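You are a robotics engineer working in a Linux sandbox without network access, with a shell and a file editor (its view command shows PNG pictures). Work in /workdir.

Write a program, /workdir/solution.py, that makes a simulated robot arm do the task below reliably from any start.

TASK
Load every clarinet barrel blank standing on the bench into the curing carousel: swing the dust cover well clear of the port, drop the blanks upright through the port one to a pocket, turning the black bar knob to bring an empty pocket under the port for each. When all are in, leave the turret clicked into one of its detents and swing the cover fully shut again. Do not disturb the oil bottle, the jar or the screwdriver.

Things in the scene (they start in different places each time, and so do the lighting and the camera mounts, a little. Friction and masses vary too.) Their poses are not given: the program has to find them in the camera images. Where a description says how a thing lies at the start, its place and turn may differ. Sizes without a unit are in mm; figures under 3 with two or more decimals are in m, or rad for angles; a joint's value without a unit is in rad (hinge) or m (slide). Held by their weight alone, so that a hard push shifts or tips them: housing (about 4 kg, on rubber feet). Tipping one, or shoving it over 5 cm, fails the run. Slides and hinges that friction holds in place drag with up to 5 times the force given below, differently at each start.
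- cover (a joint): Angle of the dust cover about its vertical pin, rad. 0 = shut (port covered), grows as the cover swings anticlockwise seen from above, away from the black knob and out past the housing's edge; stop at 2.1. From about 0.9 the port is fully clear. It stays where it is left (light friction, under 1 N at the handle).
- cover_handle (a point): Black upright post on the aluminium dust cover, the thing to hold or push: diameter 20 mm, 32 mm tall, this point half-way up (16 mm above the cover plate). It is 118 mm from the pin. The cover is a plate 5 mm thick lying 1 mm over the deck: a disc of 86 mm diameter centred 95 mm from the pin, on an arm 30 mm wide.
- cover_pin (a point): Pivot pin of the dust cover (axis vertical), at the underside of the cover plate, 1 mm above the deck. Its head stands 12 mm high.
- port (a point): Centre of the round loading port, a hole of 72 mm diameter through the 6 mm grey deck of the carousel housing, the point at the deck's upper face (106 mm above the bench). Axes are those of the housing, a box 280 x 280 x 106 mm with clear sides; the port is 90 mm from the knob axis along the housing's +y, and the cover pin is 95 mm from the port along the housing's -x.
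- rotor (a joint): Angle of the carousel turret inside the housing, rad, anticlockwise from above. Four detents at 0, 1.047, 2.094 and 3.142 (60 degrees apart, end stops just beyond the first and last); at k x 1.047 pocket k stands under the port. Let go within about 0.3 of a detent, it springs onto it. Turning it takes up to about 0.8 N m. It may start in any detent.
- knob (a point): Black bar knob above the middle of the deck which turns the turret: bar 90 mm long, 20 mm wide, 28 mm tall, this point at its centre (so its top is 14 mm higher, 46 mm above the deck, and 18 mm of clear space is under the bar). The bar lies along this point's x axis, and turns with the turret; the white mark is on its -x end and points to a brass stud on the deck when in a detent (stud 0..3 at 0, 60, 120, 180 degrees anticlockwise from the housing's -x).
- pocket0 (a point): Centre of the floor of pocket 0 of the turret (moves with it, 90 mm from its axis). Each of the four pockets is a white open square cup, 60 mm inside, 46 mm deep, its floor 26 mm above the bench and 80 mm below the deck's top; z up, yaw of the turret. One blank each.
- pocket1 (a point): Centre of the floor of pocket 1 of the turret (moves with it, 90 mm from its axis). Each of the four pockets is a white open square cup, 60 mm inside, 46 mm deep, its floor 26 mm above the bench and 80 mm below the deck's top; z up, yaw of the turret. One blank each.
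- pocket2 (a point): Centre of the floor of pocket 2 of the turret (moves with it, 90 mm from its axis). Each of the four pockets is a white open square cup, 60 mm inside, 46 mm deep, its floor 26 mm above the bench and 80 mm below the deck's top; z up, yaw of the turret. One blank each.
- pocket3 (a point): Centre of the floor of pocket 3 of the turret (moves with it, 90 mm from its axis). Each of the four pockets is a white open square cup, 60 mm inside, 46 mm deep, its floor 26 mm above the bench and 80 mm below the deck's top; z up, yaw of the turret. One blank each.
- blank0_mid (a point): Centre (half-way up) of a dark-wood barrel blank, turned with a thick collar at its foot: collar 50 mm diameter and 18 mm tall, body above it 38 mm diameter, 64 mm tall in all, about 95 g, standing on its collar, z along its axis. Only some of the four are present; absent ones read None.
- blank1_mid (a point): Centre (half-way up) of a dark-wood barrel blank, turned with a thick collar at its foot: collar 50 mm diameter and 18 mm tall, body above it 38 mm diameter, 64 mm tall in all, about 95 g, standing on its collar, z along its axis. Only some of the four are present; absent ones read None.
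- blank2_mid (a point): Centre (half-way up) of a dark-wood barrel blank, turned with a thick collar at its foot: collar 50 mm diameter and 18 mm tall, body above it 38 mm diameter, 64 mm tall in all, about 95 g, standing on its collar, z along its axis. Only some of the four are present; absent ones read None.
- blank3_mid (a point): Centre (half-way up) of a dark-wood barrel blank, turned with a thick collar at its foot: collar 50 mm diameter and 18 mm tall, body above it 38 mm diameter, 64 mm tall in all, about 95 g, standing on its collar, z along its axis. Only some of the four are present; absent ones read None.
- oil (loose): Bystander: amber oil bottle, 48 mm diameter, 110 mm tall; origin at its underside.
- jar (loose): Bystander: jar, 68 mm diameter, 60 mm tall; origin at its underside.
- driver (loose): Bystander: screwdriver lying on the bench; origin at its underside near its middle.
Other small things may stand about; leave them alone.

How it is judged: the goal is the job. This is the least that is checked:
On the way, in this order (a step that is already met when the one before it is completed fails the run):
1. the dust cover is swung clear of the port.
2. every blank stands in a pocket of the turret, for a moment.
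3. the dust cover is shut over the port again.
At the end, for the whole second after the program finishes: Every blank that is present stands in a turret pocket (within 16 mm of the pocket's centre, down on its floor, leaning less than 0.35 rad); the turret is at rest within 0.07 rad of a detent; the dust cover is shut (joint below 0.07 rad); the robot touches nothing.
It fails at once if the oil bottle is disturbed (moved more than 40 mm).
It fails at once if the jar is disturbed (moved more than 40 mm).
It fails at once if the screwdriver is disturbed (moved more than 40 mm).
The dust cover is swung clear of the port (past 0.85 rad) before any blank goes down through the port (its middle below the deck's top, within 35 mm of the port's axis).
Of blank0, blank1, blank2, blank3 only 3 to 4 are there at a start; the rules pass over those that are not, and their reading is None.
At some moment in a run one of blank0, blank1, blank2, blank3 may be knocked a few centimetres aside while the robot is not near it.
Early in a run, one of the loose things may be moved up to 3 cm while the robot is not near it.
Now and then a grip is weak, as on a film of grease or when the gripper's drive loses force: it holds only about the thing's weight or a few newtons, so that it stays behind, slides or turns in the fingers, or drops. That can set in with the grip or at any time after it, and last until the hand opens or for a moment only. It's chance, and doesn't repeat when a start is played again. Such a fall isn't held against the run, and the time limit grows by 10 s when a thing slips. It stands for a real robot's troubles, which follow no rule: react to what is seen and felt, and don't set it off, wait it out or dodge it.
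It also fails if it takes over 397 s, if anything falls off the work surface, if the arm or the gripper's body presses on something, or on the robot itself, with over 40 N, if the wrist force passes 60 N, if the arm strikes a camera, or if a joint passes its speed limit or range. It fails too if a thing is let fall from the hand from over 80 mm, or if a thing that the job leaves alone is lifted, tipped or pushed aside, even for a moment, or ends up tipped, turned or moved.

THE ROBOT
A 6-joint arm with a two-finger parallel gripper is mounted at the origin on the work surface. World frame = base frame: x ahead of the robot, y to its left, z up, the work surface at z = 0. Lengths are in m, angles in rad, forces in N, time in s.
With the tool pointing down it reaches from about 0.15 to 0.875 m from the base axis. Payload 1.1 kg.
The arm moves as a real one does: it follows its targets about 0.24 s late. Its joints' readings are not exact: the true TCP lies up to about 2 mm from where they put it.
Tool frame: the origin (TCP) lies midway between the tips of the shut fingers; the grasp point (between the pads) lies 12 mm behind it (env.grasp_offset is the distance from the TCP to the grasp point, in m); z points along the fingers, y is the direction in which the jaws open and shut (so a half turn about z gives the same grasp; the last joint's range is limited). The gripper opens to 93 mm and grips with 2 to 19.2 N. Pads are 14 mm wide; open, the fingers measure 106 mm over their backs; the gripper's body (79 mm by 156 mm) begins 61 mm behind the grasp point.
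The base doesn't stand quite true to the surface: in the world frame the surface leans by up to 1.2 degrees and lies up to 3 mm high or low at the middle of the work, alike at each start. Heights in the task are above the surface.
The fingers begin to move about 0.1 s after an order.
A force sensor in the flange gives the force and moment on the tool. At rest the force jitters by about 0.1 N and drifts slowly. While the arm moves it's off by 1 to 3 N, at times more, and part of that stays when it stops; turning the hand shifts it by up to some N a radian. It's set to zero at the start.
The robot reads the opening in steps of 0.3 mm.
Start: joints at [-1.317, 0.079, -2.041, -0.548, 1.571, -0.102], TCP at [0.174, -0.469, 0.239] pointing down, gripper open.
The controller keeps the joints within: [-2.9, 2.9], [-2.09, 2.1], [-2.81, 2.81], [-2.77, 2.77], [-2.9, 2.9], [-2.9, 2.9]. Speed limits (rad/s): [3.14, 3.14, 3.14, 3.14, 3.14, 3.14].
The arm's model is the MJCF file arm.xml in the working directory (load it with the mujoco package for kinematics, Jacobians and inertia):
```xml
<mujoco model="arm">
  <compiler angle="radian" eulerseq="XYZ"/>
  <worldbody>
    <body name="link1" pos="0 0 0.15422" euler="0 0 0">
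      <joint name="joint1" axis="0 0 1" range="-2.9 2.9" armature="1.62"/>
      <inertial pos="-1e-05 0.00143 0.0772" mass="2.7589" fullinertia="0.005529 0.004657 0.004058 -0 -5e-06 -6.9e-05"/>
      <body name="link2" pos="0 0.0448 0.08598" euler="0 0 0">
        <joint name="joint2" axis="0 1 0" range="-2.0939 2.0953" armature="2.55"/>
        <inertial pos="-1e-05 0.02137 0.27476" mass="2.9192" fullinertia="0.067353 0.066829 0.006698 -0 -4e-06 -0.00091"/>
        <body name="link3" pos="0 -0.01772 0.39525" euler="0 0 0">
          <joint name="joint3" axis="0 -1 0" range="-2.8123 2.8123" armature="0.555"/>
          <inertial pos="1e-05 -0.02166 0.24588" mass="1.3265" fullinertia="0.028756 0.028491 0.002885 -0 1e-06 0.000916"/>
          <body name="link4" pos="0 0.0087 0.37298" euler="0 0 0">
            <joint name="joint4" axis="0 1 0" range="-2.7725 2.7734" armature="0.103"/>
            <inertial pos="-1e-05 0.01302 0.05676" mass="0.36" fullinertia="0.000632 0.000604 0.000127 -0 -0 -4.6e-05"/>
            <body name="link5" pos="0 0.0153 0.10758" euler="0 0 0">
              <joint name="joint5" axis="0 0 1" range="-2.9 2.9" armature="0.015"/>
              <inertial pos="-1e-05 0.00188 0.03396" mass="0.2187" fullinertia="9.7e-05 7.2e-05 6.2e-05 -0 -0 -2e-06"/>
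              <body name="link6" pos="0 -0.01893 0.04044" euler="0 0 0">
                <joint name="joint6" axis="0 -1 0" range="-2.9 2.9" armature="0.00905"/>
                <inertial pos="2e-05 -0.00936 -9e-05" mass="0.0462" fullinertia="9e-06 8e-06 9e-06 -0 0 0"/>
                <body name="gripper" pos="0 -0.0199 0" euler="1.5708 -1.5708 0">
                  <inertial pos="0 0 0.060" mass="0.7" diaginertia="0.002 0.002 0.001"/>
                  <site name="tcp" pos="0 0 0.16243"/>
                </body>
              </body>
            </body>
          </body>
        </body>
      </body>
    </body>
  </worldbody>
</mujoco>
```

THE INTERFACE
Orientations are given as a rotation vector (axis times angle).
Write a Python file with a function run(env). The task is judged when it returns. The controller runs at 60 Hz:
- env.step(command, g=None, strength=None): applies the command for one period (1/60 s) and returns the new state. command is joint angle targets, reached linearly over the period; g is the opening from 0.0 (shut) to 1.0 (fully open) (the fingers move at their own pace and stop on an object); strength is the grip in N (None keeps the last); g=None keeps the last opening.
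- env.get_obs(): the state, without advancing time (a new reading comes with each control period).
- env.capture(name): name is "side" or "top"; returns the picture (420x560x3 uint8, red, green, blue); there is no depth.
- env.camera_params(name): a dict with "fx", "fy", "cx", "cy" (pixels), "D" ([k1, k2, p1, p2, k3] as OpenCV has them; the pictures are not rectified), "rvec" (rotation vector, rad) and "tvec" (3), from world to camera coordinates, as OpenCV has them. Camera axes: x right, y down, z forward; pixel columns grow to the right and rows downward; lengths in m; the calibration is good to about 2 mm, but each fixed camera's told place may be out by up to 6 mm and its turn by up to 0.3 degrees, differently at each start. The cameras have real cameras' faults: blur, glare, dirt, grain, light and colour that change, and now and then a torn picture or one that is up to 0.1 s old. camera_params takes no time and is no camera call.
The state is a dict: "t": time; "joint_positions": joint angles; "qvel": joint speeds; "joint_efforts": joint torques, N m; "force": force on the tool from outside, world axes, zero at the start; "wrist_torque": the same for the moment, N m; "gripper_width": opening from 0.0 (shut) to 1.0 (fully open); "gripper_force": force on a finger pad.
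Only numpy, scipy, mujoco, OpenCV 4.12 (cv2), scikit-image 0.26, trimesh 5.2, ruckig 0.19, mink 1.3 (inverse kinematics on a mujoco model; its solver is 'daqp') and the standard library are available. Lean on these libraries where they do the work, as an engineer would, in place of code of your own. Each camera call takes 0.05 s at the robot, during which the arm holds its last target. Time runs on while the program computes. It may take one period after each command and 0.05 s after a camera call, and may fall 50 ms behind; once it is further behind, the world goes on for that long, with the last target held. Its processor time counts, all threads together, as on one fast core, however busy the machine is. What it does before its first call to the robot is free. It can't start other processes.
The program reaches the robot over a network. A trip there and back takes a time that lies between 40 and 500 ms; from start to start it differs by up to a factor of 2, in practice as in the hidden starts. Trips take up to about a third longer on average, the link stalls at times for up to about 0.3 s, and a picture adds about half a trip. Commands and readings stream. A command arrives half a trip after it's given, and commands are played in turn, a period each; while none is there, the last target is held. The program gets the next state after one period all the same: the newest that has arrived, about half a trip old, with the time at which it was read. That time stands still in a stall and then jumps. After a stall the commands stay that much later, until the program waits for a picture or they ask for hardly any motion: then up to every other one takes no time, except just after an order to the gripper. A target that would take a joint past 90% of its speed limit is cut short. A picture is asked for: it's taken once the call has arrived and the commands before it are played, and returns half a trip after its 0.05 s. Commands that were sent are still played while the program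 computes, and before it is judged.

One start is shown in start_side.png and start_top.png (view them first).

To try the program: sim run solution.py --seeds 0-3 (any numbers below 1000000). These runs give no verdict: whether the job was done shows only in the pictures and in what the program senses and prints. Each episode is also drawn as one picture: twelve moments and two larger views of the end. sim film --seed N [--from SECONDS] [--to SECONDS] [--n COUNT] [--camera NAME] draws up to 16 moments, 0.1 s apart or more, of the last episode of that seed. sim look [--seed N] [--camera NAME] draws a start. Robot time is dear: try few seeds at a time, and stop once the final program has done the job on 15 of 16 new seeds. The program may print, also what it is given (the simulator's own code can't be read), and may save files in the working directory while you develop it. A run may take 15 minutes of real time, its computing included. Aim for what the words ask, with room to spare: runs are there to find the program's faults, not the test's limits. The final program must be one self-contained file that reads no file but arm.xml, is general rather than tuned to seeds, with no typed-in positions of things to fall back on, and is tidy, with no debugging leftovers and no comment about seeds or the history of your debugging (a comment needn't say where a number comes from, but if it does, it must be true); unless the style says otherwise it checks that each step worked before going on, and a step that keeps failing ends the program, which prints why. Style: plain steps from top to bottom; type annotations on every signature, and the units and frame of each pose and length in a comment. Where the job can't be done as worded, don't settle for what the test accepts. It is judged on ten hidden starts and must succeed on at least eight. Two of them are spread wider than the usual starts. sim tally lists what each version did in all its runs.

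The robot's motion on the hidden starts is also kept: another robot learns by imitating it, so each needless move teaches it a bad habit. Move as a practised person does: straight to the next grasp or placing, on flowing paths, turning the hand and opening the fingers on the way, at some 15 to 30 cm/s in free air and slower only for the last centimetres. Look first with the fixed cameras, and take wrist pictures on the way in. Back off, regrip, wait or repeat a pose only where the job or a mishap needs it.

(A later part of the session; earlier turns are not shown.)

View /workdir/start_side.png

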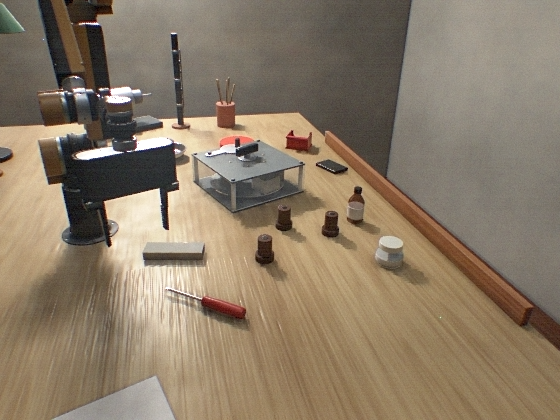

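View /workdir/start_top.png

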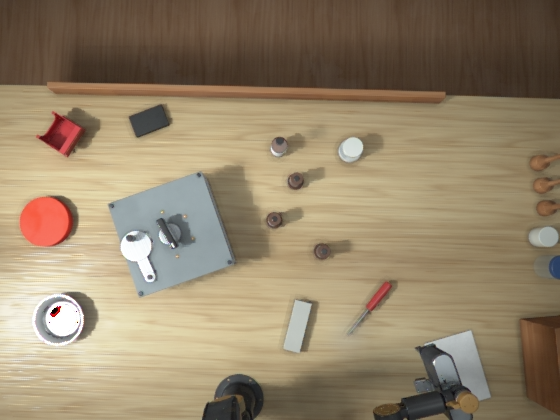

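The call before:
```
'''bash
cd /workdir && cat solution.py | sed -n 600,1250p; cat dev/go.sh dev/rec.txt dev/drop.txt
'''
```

```text

    def close(self, strength: float) -> None:
        """Let the hand settle and start the fingers gripping with a strength, N."""
        self.hold(SETTLE - 0.08)
        self.strength = strength
        self.hold(0.08, 0.0)

    def gripped(self) -> float:
        """Wait until the closing fingers have stopped; returns the opening, m."""
        recent: list[float] = []
        while len(recent) < 90 and self.opening > 0.004:
            recent.append(self.opening)
            still = len(recent) > 4 and np.ptp(recent[-5:]) < 0.0005
            if still and self.state["gripper_force"] > 0.2:
                break
            self.hold(PERIOD)
        return self.opening


class HandEye:
    """The top camera's error across the bench, learnt from where it sees the gripper's lid."""

    NOISE = 0.0007  # m, of one sighting

    def __init__(self, eye: Array) -> None:
        self.eye = eye  # m, bench frame
        self.points: list[Array] = []  # where the lid was (x, y, z; m, bench frame)
        self.errors: list[Array] = []  # seen minus true (x, y; m)

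    def covariance(self, first: list[Array], second: list[Array]) -> Array:
        """Covariance (m^2) of the errors at two sets of points: a misplaced camera, and a rest."""
        def modes(point: Array) -> Array:
            ray = point - self.eye
            moves = np.c_[0.003 * np.eye(3), 0.0026 * np.cross(np.eye(3), ray).T]
            return moves[:2] - np.outer(ray[:2] / ray[Z], moves[Z])

        gaps = np.linalg.norm(np.array(first)[:, None] - np.array(second), axis=-1)
        rest = np.kron(0.0008 ** 2 * np.exp(-0.5 * (gaps / 0.3) ** 2), np.eye(2))
        return np.vstack([*map(modes, first)]) @ np.vstack([*map(modes, second)]).T + rest

    def predict(self, point: Array) -> tuple[Array, Array]:
        """Expected seen minus true (x, y; m) at a bench point, and its standard deviation."""
        mean, spread = np.zeros(2), self.covariance([point], [point])
        if self.points:
            known = self.covariance(self.points, self.points)
            cross = self.covariance(self.points, [point])
            gain = np.linalg.solve(known + self.NOISE ** 2 * np.eye(len(known)), cross).T
            mean, spread = gain @ np.hstack(self.errors), spread - gain @ cross
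        return mean, np.sqrt(np.diag(spread) + self.NOISE ** 2)

    def true(self, seen: Array, height: float) -> Array:
        """Where the arm finds (x, y; m, bench frame) what is seen at a height (m)."""
        return seen[:2] - self.predict(np.r_[seen[:2], height])[0]

    def sight(self, top: Picture, arm: Arm) -> None:
        """Learn from a picture just taken with the hand at rest, if it shows the lid well."""
        tcp, axes = arm.measure()
        lid = tcp - LID_HEIGHT * axes[:, Z]

        def border(radius: float) -> Array:
            half = np.vstack([ring((0, LID_HALF_SPAN, 0), radius, 28)[:15],
                              lattice((-radius, radius), np.linspace(0.02, 0.05, 5), (0,))])
            return np.vstack([half, half * [1, -1, 1]]) @ axes.T + lid

        def score(shifts: Array) -> Array:
            moves = np.c_[shifts, np.zeros(len(shifts))][:, None]
            return top.contrast(inner[shown] + moves, outer[shown] + moves, 0.3)

        inner, outer = border(LID_RADIUS - 0.002), border(LID_RADIUS + 0.002)
        pixels = top.project(outer)
        in_frame = ((pixels > 6) & (pixels < np.array(top.grey.shape[::-1]) - 7)).all(1)
        shown = in_frame & ~top.hides(arm.skeleton()[0], inner, 0.032)
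        if shown.sum() < 12 or axes[Z, Z] > -0.999:
            return
        expected, spread = self.predict(lid)
        shifts = expected + lattice(*[np.linspace(-3.5, 3.5, 21)] * 2) * spread
        error, quality = climb(score, shifts[score(shifts).argmax()], 0.0008)
        if quality > 0.28 and (np.abs(error - expected) < 4.5 * spread).all():
            self.points.append(lid)
            self.errors.append(error)


# ------------------------------------------------------------------------------------- scene

@dataclass
class Scene:
    """What is known of the bench; positions are as seen (m, bench frame), angles in rad."""

    hand_eye: HandEye
    housing: Array  # placement
    cover: float
    rotor: float
    blanks: list[Blank]  # those still to load, but for one that is in the hand or lost
    bystanders: list[Array]  # upright cylinders (x, y, radius, top)
    empty: list[int]  # pockets without a blank
    backdrop: Picture  # the first from the top camera, with the blanks painted out
    picture: Picture  # the newest from the top camera

    def spot(self, point: Array, height: float) -> Array:
        """Where the arm finds (x, y; bench frame) a point (x, y) of the housing at a height."""
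        return self.hand_eye.true(on_housing(self.housing, point), height)

    def posts(self) -> Array:
        """All that stands up from bench or deck, as cylinders (x, y, radius, top)."""
        fittings = [(np.zeros(2), 0.030, COVER_TOP), (PIN, 0.008, PIN_TOP),
                    (PIN + DISC_ARM * heading(self.cover), DISC_RADIUS, COVER_TOP),
                    (PIN + HANDLE_ARM * heading(self.cover), HANDLE_RADIUS, HANDLE_TOP),
                    *((along * heading(self.rotor), 0.014, BAR_TOP)
                      for along in np.linspace(-0.036, 0.036, 5))]
        return np.array([
            *([*on_housing(self.housing, point), radius, top] for point, radius, top in fittings),
            *([*blank.place[:2], COLLAR_RADIUS if blank.toppled is None else 0.05,
               blank.place[Z] + BLANK_HEIGHT] for blank in self.blanks),
            *(thing + [0, 0, 0.03, 0] for thing in self.bystanders)])  # they may have been moved

    def skyline(self, spots: Array, radius: float) -> Array:
        """Height of the tallest known thing within a radius of bench spots (x, y)."""
        posts = self.posts()
        gaps = np.linalg.norm(spots[..., None, :2] - posts[:, :2], axis=-1) - posts[:, 2]
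        deck = DECK_TOP * (beyond_deck(self.housing, spots) < radius)
        return np.maximum(((gaps < radius) * posts[:, 3]).max(-1), deck)

    def room(self, points: Array) -> Array:
        """Level distance from bench points (x, y, z) to the nearest known thing as high as they."""
        posts = self.posts()
        gaps = np.linalg.norm(points[..., None, :2] - posts[:, :2], axis=-1) - posts[:, 2]
        gaps = np.where(points[..., None, Z] < posts[:, 3] + 0.004, gaps, 1.0).min(-1)
        walls = np.where(points[..., Z] < DECK_TOP + 0.004, beyond_deck(self.housing, points), 1.0)
        return np.minimum(gaps, walls)

    def unclaimed(self, place: Array) -> bool:
        """Whether no known blank, no bystander and not the knob is at a seen place."""
        taken = [blank.place for blank in self.blanks] + self.bystanders + [self.housing]
        return all(np.linalg.norm(place[:2] - other[:2]) > 0.036 for other in taken)

    def nearest_detent(self) -> float:
        """The angle of the detent that the turret is closest to."""
        return float(DETENTS[np.argmin(np.abs(DETENTS - self.rotor))])


def look(arm: Arm, scene: Scene) -> None:
    """Take a top picture with the hand at rest, and learn the camera's error from it."""
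    scene.picture = Picture(arm.env, "top")
    arm.state = arm.env.get_obs()
    scene.hand_eye.sight(scene.picture, arm)


def read_carousel(arm: Arm, scene: Scene) -> None:
    """Update housing, turret and cover from the newest picture, as far as it shows them."""
    top = scene.picture
    housing, housing_fit = fit_housing(top, scene.housing)
    if housing_fit > max(0.85, housing_score(top, scene.housing)[0] + 0.12):
        scene.housing = housing
    handle = on_housing(scene.housing, PIN + HANDLE_ARM * heading(scene.cover))
    parts = np.array([[*scene.housing[:2], BAR_TOP], [*handle, HANDLE_TOP]])
    knob_hidden, cover_hidden = top.hides(arm.skeleton()[1], parts, 0.04)
    rotor, knob_fit = read_knob(top, scene.housing)
    if knob_fit > 0.7 and not knob_hidden:
        # Close to where the turret was pushed, the picture is no surer than the push.
        scene.rotor = rotor if abs(rotor - scene.rotor) > 0.075 else (rotor + scene.rotor) / 2
    cover, cover_fit = read_cover(top, scene.housing, scene.cover)
    if cover_fit > 0.7 and not cover_hidden:
        scene.cover = cover


def track_blanks(arm: Arm, scene: Scene) -> None:
    """Update the standing blanks from the newest picture, following one that was knocked aside."""
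    top, links = scene.picture, arm.skeleton()[1]
    for blank in scene.blanks:
        if blank.toppled is not None or top.hides(links, blank.solid()[1], 0.03).any():
            continue
        fits = [fit_standing(top, blank.place)]
        if fits[0][0] < 0.9:
            for score, foot in find_standing(top, scene.housing, blank.place[Z]):
                distance = np.linalg.norm(foot - blank.place)
                if distance < 0.036 or (distance < 0.13 and scene.unclaimed(foot)):
                    fits.append((score - 0.15, foot))
        score, foot = max(fits, key=itemgetter(0))
        if score > 0.55:
            blank.place = foot


def stray_score(scene: Scene, side: Picture, links: Array, blank: Blank) -> float:
    """How well both cameras bear out a guess at a blank that was not there at first: up to 1.5."""
    solid = blank.solid()
    now, at_first = (match(picture, picture.layer_for(blank.place[Z]), solid, 1)[0]
                     for picture in (scene.picture, scene.backdrop))
    if now < at_first + 0.2 or not scene.unclaimed(blank.place) \
            or scene.picture.hides(links, solid[1], 0.035).any():
        return 0.0
    return now + 0.5 * match(side, side.grey, solid, 4)[0]


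def toppled_guesses(scene: Scene, links: Array, height: float) -> list[Blank]:
    """Toppled blanks, either way round, fitted to new dark shapes at a height (m)."""
    top, rated = scene.picture, []
    for angle in np.arange(8) * np.pi / 8:
        shape = Blank(np.zeros(3), angle).solid()
        for place in resting_places(top, scene.housing, shape, 0.25, height)[:25]:
            patch, surround = (ring(place + [0, 0, BODY_RADIUS], radius, 12)[None]
                               for radius in (0.013, 0.07))
            now, at_first = (np.median(picture.at(picture.layer_for(height), surround))
                             - picture.at(picture.layer_for(height), patch).mean()
                             for picture in (top, scene.backdrop))
            if now > max(0.0, at_first) + 0.05 and scene.unclaimed(place) \
                    and not top.hides(links, place[None], 0.05)[0]:
                rated.append((now - at_first, place))
    guesses = []
    for _, place in distinct(rated, 0.025)[:4]:
        rough = fit_toppled(top, place, np.arange(18) * np.pi / 9, 5)
        headings = rough.toppled + np.linspace(-0.24, 0.24, 7)
        guesses += [fit_toppled(top, rough.place, headings, 2),
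                    fit_toppled(top, rough.place, headings + np.pi, 7)]
    return guesses


def find_stray(scene: Scene, side: Picture, links: Array) -> Blank | None:
    """A blank, upright or toppled, that the newest picture shows and the scene does not know."""
    rate, levels = partial(stray_score, scene, side, links), (0.0, DECK_TOP)
    guesses = [Blank(foot) for height in levels
               for _, foot in find_standing(scene.picture, scene.housing, height)]
    if all(rate(blank) < 1.3 for blank in guesses):
        guesses += [blank for height in levels for blank in toppled_guesses(scene, links, height)]
    best = max(guesses, key=rate, default=None)
    return best if best is not None and rate(best) > 0.95 else None


# ---------------------------------------------------------------------------------- planning

def arch(scene: Scene, start: Array, goal: Array, radius: float, hang: float) -> Array:
    """Waypoints up from a start, over all that is known and straight down to a goal.

    radius and hang (m) are how far the hand and its load reach round and below the TCP.
    """
    ends = np.array([start, goal])
    floors = np.maximum(scene.skyline(ends, radius), 0.03) + hang
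    rise, fall = (changed(end, Z, max(end[Z], floor)) for end, floor in zip(ends, floors))
    distance = float(np.linalg.norm(goal[:2] - start[:2]))

    # A spline with its inner control points raised as little as will clear the skyline.
    bend = min(1 / 3, 0.1 / (distance + 1e-6))
    shares = np.array([0, 0, bend, 1 - bend, 1, 1])
    knots = np.r_[0, 0, 0, np.linspace(0, 1, 4), 1, 1, 1]
    basis = BSpline.design_matrix(np.linspace(0, 1, 81), knots, 3).toarray()
    curve = rise + np.outer(basis @ shares, fall - rise)
    least = min(0.04, 0.35 * distance) * (ends[:, Z] < floors + 0.02)
    lifts = least + lattice(*[np.arange(0, 0.3, 0.01)] * 2)
    heights = curve[:, Z] + lifts @ (np.array([1 - shares, shares]) * [0, 1, 1, 1, 1, 0]) @ basis.T
    runs = np.linalg.norm(np.diff(curve[:, :2], axis=0), axis=1)
    shortfall = np.clip(scene.skyline(curve, radius) + hang - heights, 0, None).max(1)
    curve[:, Z] = heights[np.argmin(np.hypot(np.diff(heights), runs).sum(1) + 10 * shortfall)]
    return np.vstack([line(start, rise), curve[1:], line(fall, goal)])


def slowing(path: Array, distance: float, speed: float) -> Array:
    """Speeds (m/s) for a path: cruising, but for the last distance (m) before its end."""
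    return np.where(np.linalg.norm(path[:, :3] - path[-1, :3], axis=1) < distance, speed, CRUISE)


@dataclass
class Grasp:
    """A way to take a blank."""

    pose: Array  # waypoint, bench frame
    effort: float  # as rad of needless turning
    width: float = 2 * BODY_RADIUS  # m between the pads when it is held
    rights: bool = False  # whether a toppled blank held so can be stood up


def upright_grasps(arm: Arm, scene: Scene, blank: Blank) -> list[Grasp]:
    """Grasps from above all round a standing blank."""
    height = blank.place[Z] + GRIP_HEIGHT
    spot = scene.hand_eye.true(blank.place, height)
    yaws = np.unique(feasible_yaw(spot, np.arange(0, 8.5, 0.1)))
    at_port = scene.housing[2] + np.pi
    return [Grasp(np.r_[spot, height, yaw, 0, opening],
                  abs(yaw - arm.target[YAW]) + 1.1 * abs(yaw - at_port) - 30 * opening)
            for yaw, opening in lattice(yaws, (0.076, 0.056))]


def toppled_grasps(scene: Scene, blank: Blank) -> list[Grasp]:
    """Grasps of a toppled blank: across its body, or end to end where there is no room for that."""
    spot = scene.hand_eye.true(blank.place, blank.place[Z] + BODY_RADIUS)
    middle = spot - (GRIP_HEIGHT - BLANK_HEIGHT / 2) * heading(blank.toppled)
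    grasps = []
    for quarter in range(-8, 9):
        wanted = blank.toppled + quarter * np.pi / 2
        yaw = feasible_yaw(spot, wanted)
        if abs(yaw - wanted) > 0.1:
            continue
        if quarter % 2 == 0:
            grasps += [Grasp(np.r_[middle, blank.place[Z] + height, yaw, 0, opening],
                             4 + 30 * (height - opening), BLANK_HEIGHT + 0.002)
< truncated lines 294-389 >
...hat ends downwards: "done", "touched" or "dropped".

    It is done once the hand is measured within `short` (m) of the path's last height.
    """
    lifts: list[float] = []

    def trouble() -> bool:
        lifts.append(arm.state["force"][Z])
        descending = np.linalg.norm(arm.target[:2] - path[-1, :2]) < 0.001 and len(lifts) > 60
        touched = descending and np.mean(lifts[-3:]) - np.median(lifts[-60:]) > 5
        return touched or arm.opening < 0.03

    smooth = arm.follow(path, speeds, trouble)
    deadline = len(lifts) + 90
    while smooth and arm.measure()[0][Z] > path[-1, Z] + short and len(lifts) < deadline:
        arm.hold(PERIOD)
        smooth = not trouble()
    if smooth:
        return "done"
    arm.halt()
    return "dropped" if arm.opening < 0.03 else "touched"


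def set_down(arm: Arm, scene: Scene, goal: Array, feel: float) -> None:
    """Take the held blank to a waypoint, feeling its way for the last `feel` (m), and let go."""
    path = arch(scene, arm.target, goal, 0.05, GRIP_HEIGHT + 0.025)
    carry(arm, path, slowing(path, feel, CREEP), 0.002)
    arm.hold(0.3, min(arm.opening + 0.022, FULL_OPENING))


# ------------------------------------------------------------------------ cover and turret

def swing_cover(arm: Arm, scene: Scene, angle: float) -> bool:
    """Swing the cover to an angle (rad) by its handle; whether the handle stayed in the jaws."""
    def lost() -> bool:
        return arm.opening < HANDLE_RADIUS

    start, end = scene.housing[2] + scene.cover, scene.housing[2] + angle
    pin = scene.spot(PIN, HANDLE_TOP)
    handle, arrival = pin + HANDLE_ARM * heading(start), pin + HANDLE_ARM * heading(end)
    options = []
    for across in np.pi / 2 + np.pi * np.arange(-1, 3):  # the pads face along the handle's arc
        first = np.clip(arm.target[YAW], start + across - 0.4, start + across + 0.4)
        last = np.clip(first, end + across - 0.4, end + across + 0.4)
        barred = feasible_yaw(handle, first) != first or feasible_yaw(arrival, last) != last
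        options.append((barred, abs(first - arm.target[YAW]) + abs(last - first), first, last))
    _, _, first, last = min(options)
    reach(arm, scene, np.r_[handle, COVER_TOP + 0.01, first, 0, 0.046])
    arm.close(8.0)
    look(arm, scene)
    held = abs(arm.gripped() - 2 * HANDLE_RADIUS) < 0.007
    if held:
        pin = scene.spot(PIN, HANDLE_TOP)
        lever = arm.target[:2] - pin
        path = line(arm.target, changed(arm.target, YAW, last))
        angles = line(np.array(unwrapped(bearing(lever), start)), np.array(end))
        path[:, :2] = pin + np.linalg.norm(lever) * heading(angles).T
        held = arm.follow(path, 0.18, lost)
        arm.hold(SETTLE - 0.1)
    arm.hold(0.1, 0.036)
    return held


def set_cover(arm: Arm, scene: Scene, angle: float) -> None:
    """Swing the cover to an angle (rad), trying again if the handle gets away."""
    for _ in range(ATTEMPTS):
        if swing_cover(arm, scene, angle):
            scene.cover = angle
            report(arm, f"cover swung to {angle:.2f} rad")
            return
        report(arm, "the cover's handle was not held")
        withdraw(arm, scene, 0.3)
    raise Failure("the cover's handle keeps getting away")


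def turn_knob(arm: Arm, scene: Scene, angle: float) -> None:
    """Turn the turret to an angle (rad), one finger pushing on each end of the bar, and look.

    Friction can hold the turret short of a detent, so the push goes all the way.
    """
    def jammed() -> bool:
        return abs(arm.state["wrist_torque"][Z]) > 2.5

    opening, slack, give = 0.072, 0.18, 0.02  # m; rad clear of the bar at first; rad lost to load
    corner = np.hypot(opening / 2, PAD_HALF_WIDTH)
    touch = np.arcsin(BAR_HALF_WIDTH / corner) + np.arcsin(PAD_HALF_WIDTH / corner)  # jaws to bar
    way = np.sign(angle - scene.rotor)
    axis = scene.spot(np.zeros(2), BAR_TOP)
    bar = scene.housing[2] + np.pi * np.arange(-2, 4)
    first, last = bar + scene.rotor - way * (touch + slack), bar + angle - way * (touch - give)
    barred = (feasible_yaw(axis, first) != first) | (feasible_yaw(axis, last) != last)
    turning = np.abs(first - arm.target[YAW]) + 0.5 * np.abs(last - np.pi - scene.housing[2])
    best = np.argmin(turning + 100 * barred)
    reach(arm, scene, np.r_[axis, BAR_TOP - 0.02, first[best], 0, opening])
    path = line(arm.target, changed(arm.target, YAW, last[best]))
    if not arm.follow(path, np.where(np.abs(path[:, YAW] - last[best]) < 0.1, 0.07, 0.19), jammed):
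        arm.follow(line(arm.target, changed(arm.target, YAW, arm.target[YAW] - 0.6 * way)), CRUISE)
        raise Failure("the turret is jammed")
    arm.hold(SETTLE)
    look(arm, scene)
    arm.hold(PERIOD, opening + 0.008)
    scene.rotor = angle


# ------------------------------------------------------------------------------------ blanks

def wait_until_still(arm: Arm, scene: Scene, blank: Blank) -> None:
    """Look at a toppled blank until it has stopped rolling."""
    for _ in range(5 * ATTEMPTS):
        now = fit_toppled(scene.picture, blank.place, blank.toppled + np.linspace(-0.4, 0.4, 11), 8)
        rolled = np.linalg.norm(now.place - blank.place)
        blank.place, blank.toppled = now.place, now.toppled
        if rolled < 0.003:
            return
        look(arm, scene)
    raise Failure("a toppled blank keeps rolling")


def grip(arm: Arm, scene: Scene, blank: Blank) -> Grasp | None:
    """Go to a blank and close on it, checking the carousel meanwhile; None if it is not held."""
    scene.blanks.remove(blank)
    grasp = choose_grasp(arm, scene, blank)
    scene.blanks.append(blank)  # it is in the way of the fingers until they are round it
    reach(arm, scene, grasp.pose)
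    scene.blanks.remove(blank)
    arm.close(12.0)
    look(arm, scene)
    read_carousel(arm, scene)
    if abs(arm.gripped() - grasp.width) < 0.005:
        return grasp
    report(arm, "the blank was not between the fingers")
    arm.hold(0.2, min(arm.opening + 0.012, FULL_OPENING))
    return None


def put_in_pocket(arm: Arm, scene: Scene, blank: Blank) -> bool:
    """Carry the held blank through the port into the pocket; whether it was let go in there."""
    pickup = arm.target
    # The pads centre the blank between them, but along them it stays where it stood.
    aside = (scene.hand_eye.true(blank.place, pickup[Z]) - pickup[:2]) \
        @ heading(pickup[YAW] + np.pi / 2)
    askew = np.clip(scene.rotor - scene.nearest_detent(), -0.04, 0.04)
    centre = scene.spot(PORT[Y] * heading(np.pi / 2 + askew), POCKET_RIM)
    square = scene.housing[2] + np.pi  # the gripper's slim side towards the knob
    yaw = feasible_yaw(centre, np.clip(pickup[YAW], square - 0.3, square + 0.3))
    # It is let go with its collar inside the pocket. At that height the fingertips can press
    # neither on the collar of a blank that caught on the rim, nor on one that has fallen in.
    height = POCKET_FLOOR + BLANK_HEIGHT + 0.003
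    goal = np.r_[centre - aside * heading(yaw + np.pi / 2), height, yaw, 0, 0]
    path = arch(scene, pickup, goal, 0.036, GRIP_HEIGHT + 0.022)
    outcome = carry(arm, path, slowing(path, 0.055, NEAR), 0.01)
    if outcome == "done":
        arm.hold(0.1, 2 * BODY_RADIUS + 0.006)
    elif outcome == "touched":
        report(arm, "the blank caught on the way in: setting it down again")
        low = blank.place[Z] + COLLAR_HEIGHT + 0.004
        set_down(arm, scene, changed(pickup, Z, low), 0.024)
    else:
        report(arm, "the blank slipped out of the fingers")
    return outcome == "done"


def stand_up(arm: Arm, scene: Scene) -> None:
    """Carry a toppled blank to a bare spot, tip the hand until the blank is upright, and let go."""
    tilt = -1.33  # rad; any flatter, and the wrist would come down to the bench
    for spot in bare_spots(arm, scene)[:12]:
        goal = np.r_[spot[:2], GRIP_HEIGHT + 0.003, spot[2] + 1.5 * np.pi, tilt, 0]
        above, tipped = np.r_[goal[:2], 0.2, goal[YAW], 0, 0], changed(goal, Z, 0.11)
        path = np.vstack([arch(scene, arm.target, above, 0.06, 0.05),
                          line(above, tipped), line(tipped, goal)])
        if arm.can_follow(path[::4]):
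            break
    else:
        raise Failure("the arm cannot tip the hand at any bare spot")
    carry(arm, path, np.minimum(slowing(path, 0.015, CREEP), 0.22), 0.002)
    arm.hold(0.4, 0.07)
    raised = changed(arm.target, Z, max(0.11, arm.target[Z]))
    level = np.r_[raised[:2], max(0.2, raised[Z]), raised[YAW], 0, raised[OPENING]]
    arm.follow(np.vstack([line(arm.target, raised), line(raised, level)]), 0.22)


def move_aside(arm: Arm, scene: Scene, blank: Blank) -> None:
    """Put the held blank on a bare spot as it is; if toppled, with its top towards the robot."""
    spot = bare_spots(arm, scene)[0]
    turn = 0.0 if blank.toppled is None else spot[2] + np.pi - blank.toppled
    yaw = feasible_yaw(spot, unwrapped(arm.target[YAW] + turn, bearing(spot) + 1.5 * np.pi))
    set_down(arm, scene, np.r_[spot[:2], arm.target[Z] - blank.place[Z] + 0.001, yaw, 0, 0], 0.015)


def recover(arm: Arm, scene: Scene, pocket: int) -> None:
    """Find the blank that has left the hand: on the bench, on the deck or in the pocket."""
    for inwards, sideways in ((0.18, 0.0), (1.0, 0.0), (1.0, 0.9), (1.0, -1.8)):
        withdraw(arm, scene, inwards, sideways)
        side = Picture(arm.env, "side")
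        track_blanks(arm, scene)
        top, links = scene.picture, arm.skeleton()[1]
        port = ring((*on_housing(scene.housing, PORT), DECK_TOP), BODY_RADIUS, 8)
        if abs(scene.rotor - DETENTS[pocket]) < 0.3 and pocket_is_filled(top, scene.housing) \
                and not top.hides(links, port, 0.035).any():
            report(arm, f"the blank has fallen into pocket {pocket}")
            scene.empty.remove(pocket)
            return
        blank = find_stray(scene, side, links)
        if blank is not None:
            posture = "stands" if blank.toppled is None else "lies"
            report(arm, f"the blank {posture} at {np.round(blank.place, 3)}")
            scene.blanks.append(blank)
            return
    raise Failure("a blank is nowhere to be seen")


def load_next(arm: Arm, scene: Scene) -> None:
    """Bring an empty pocket under the port and put a blank in it, or deal with what hinders that."""
    pocket = next_pocket(scene)
    deck_clear = all(blank.place[Z] == 0 for blank in scene.blanks)
    if abs(scene.rotor - DETENTS[pocket]) > ON_DETENT and deck_clear:
        turn_knob(arm, scene, DETENTS[pocket])
    else:
        look(arm, scene)
    track_blanks(arm, scene)
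    blank = next_blank(scene)
    if blank.toppled is not None:
        wait_until_still(arm, scene, blank)

    grasp = grip(arm, scene, blank)
    port_ready = abs(scene.rotor - DETENTS[pocket]) < ON_DETENT + 0.02 and scene.cover > 1.0
    if grasp is None:
        recover(arm, scene, pocket)
    elif grasp.rights:
        stand_up(arm, scene)
        recover(arm, scene, pocket)
    elif blank.toppled is not None or not (port_ready or deck_clear):
        move_aside(arm, scene, blank)
        recover(arm, scene, pocket)
    elif not port_ready:
        report(arm, f"not ready: turret at {scene.rotor:.2f} rad, cover at {scene.cover:.2f} rad")
        arm.hold(0.2, grasp.pose[OPENING])
        scene.blanks.append(blank)
        if scene.cover <= 1.0:
            set_cover(arm, scene, COVER_OPEN)
    elif put_in_pocket(arm, scene, blank):
        report(arm, f"pocket {pocket} loaded")
        scene.empty.remove(pocket)
    else:
        recover(arm, scene, pocket)


# --------------------------------------------------------------------------------------- job

def survey(arm: Arm) -> Scene:
    """Find everything with the two fixed cameras before the arm moves."""
    for attempt in range(ATTEMPTS):
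        top, side = Picture(arm.env, "top"), Picture(arm.env, "side")
        housing, housing_fit = find_housing(top)
        rotor, knob_fit = read_knob(top, housing)
        cover, cover_fit = read_cover(top, housing, 0.0)
        blanks = find_blanks(top, side, housing, 1.5 - 0.07 * attempt)[:len(DETENTS)]
        if housing_fit > 0.85 and knob_fit > 0.6 and cover_fit > 0.5 and len(blanks) >= 3:
            hand_eye = HandEye(top.eye)
            hand_eye.sight(top, arm)
            report(arm, f"{len(blanks)} blanks, turret at {rotor:.2f} rad, cover at {cover:.2f} rad")
            return Scene(hand_eye, housing, cover, rotor, blanks,
                         find_bystanders(top, side, housing, blanks), list(range(len(DETENTS))),
#!/bin/bash
# usage: go.sh seeds [extra file appended before the recorder]
cd /workdir; cat dev/p1_vision.py dev/p2_arm.py dev/p3_job.py $2 dev/rec.txt > dev/try.py
sim run dev/try.py --seeds $1 > /tmp/out.txt; cat /tmp/out.txt
python - <<'P'
import re,os
for s,tag in re.findall(r'seed (\d+):.*?tag (\w+)',open('/tmp/out.txt').read(),re.S): os.replace(f'/workdir/data/run_{tag}.pkl',f'/workdir/data/r{s}.pkl')
P


_run = run
class _Rec:
    def __init__(s, env): s.e = env; s.log = []; s.pics = []; s.grasp_offset = env.grasp_offset
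    def step(s, q, g=None, strength=None):
        o = s.e.step(q, g, strength); s.log.append((np.array(q), g, o)); return o
    def get_obs(s): return s.e.get_obs()
    def camera_params(s, n): return s.e.camera_params(n)
    def capture(s, n):
        im = s.e.capture(n); s.pics.append((n, im, s.e.get_obs(), len(s.log))); return im
def run(env):
    import pickle, traceback
    r = _Rec(env)
    try: _run(r)
    except Exception: print(traceback.format_exc())
    cam = {c: env.camera_params(c) for c in ('top', 'side')}
    tag = '%08x' % (abs(hash(tuple(np.round(cam['top']['tvec'], 6)))) % 2**32)
    print('tag', tag); pickle.dump({'log': r.log, 'pics': r.pics, 'cam': cam}, open('/workdir/data/run_%s.pkl' % tag, 'wb'))


_run0 = run
class _Drop:
    def __init__(s, env):
        s.e = env; s.n = 0; s.left = 2; s.open = 0; s.grasp_offset = env.grasp_offset; s.skip = False
        s.rng = np.random.default_rng(int(abs(env.camera_params('top')['tvec'][0]) * 1e7) + SALT); s.at = s.rng.uniform(LO, HI) * 60
        s.get_obs, s.camera_params, s.capture = env.get_obs, env.camera_params, env.capture
        s.clean = 0
    def step(s, q, g=None, strength=None):
        holding = g == 0 and strength == 12
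        if not holding and s.n > 30: s.clean = max(0, s.clean - 1)
        s.n = s.n + 1 if holding else 0
        if s.left and not s.clean and s.n > s.at and not STANDING[0]:
            s.left -= 1; s.open = 14; s.clean = 3; s.at = s.rng.uniform(LO, HI) * 60; print('  ** INJECT at', round(s.n / 60, 2))
        if s.open: s.open -= 1; g = 0.43
        return s.e.step(q, g, strength)
STANDING = [False]; _su = stand_up
def stand_up(arm, scene):
    STANDING[0] = True
    try: return _su(arm, scene)
    finally: STANDING[0] = False
def run(env): _run0(_Drop(env))
SALT, LO, HI = 1, 0.55, 1.7
```

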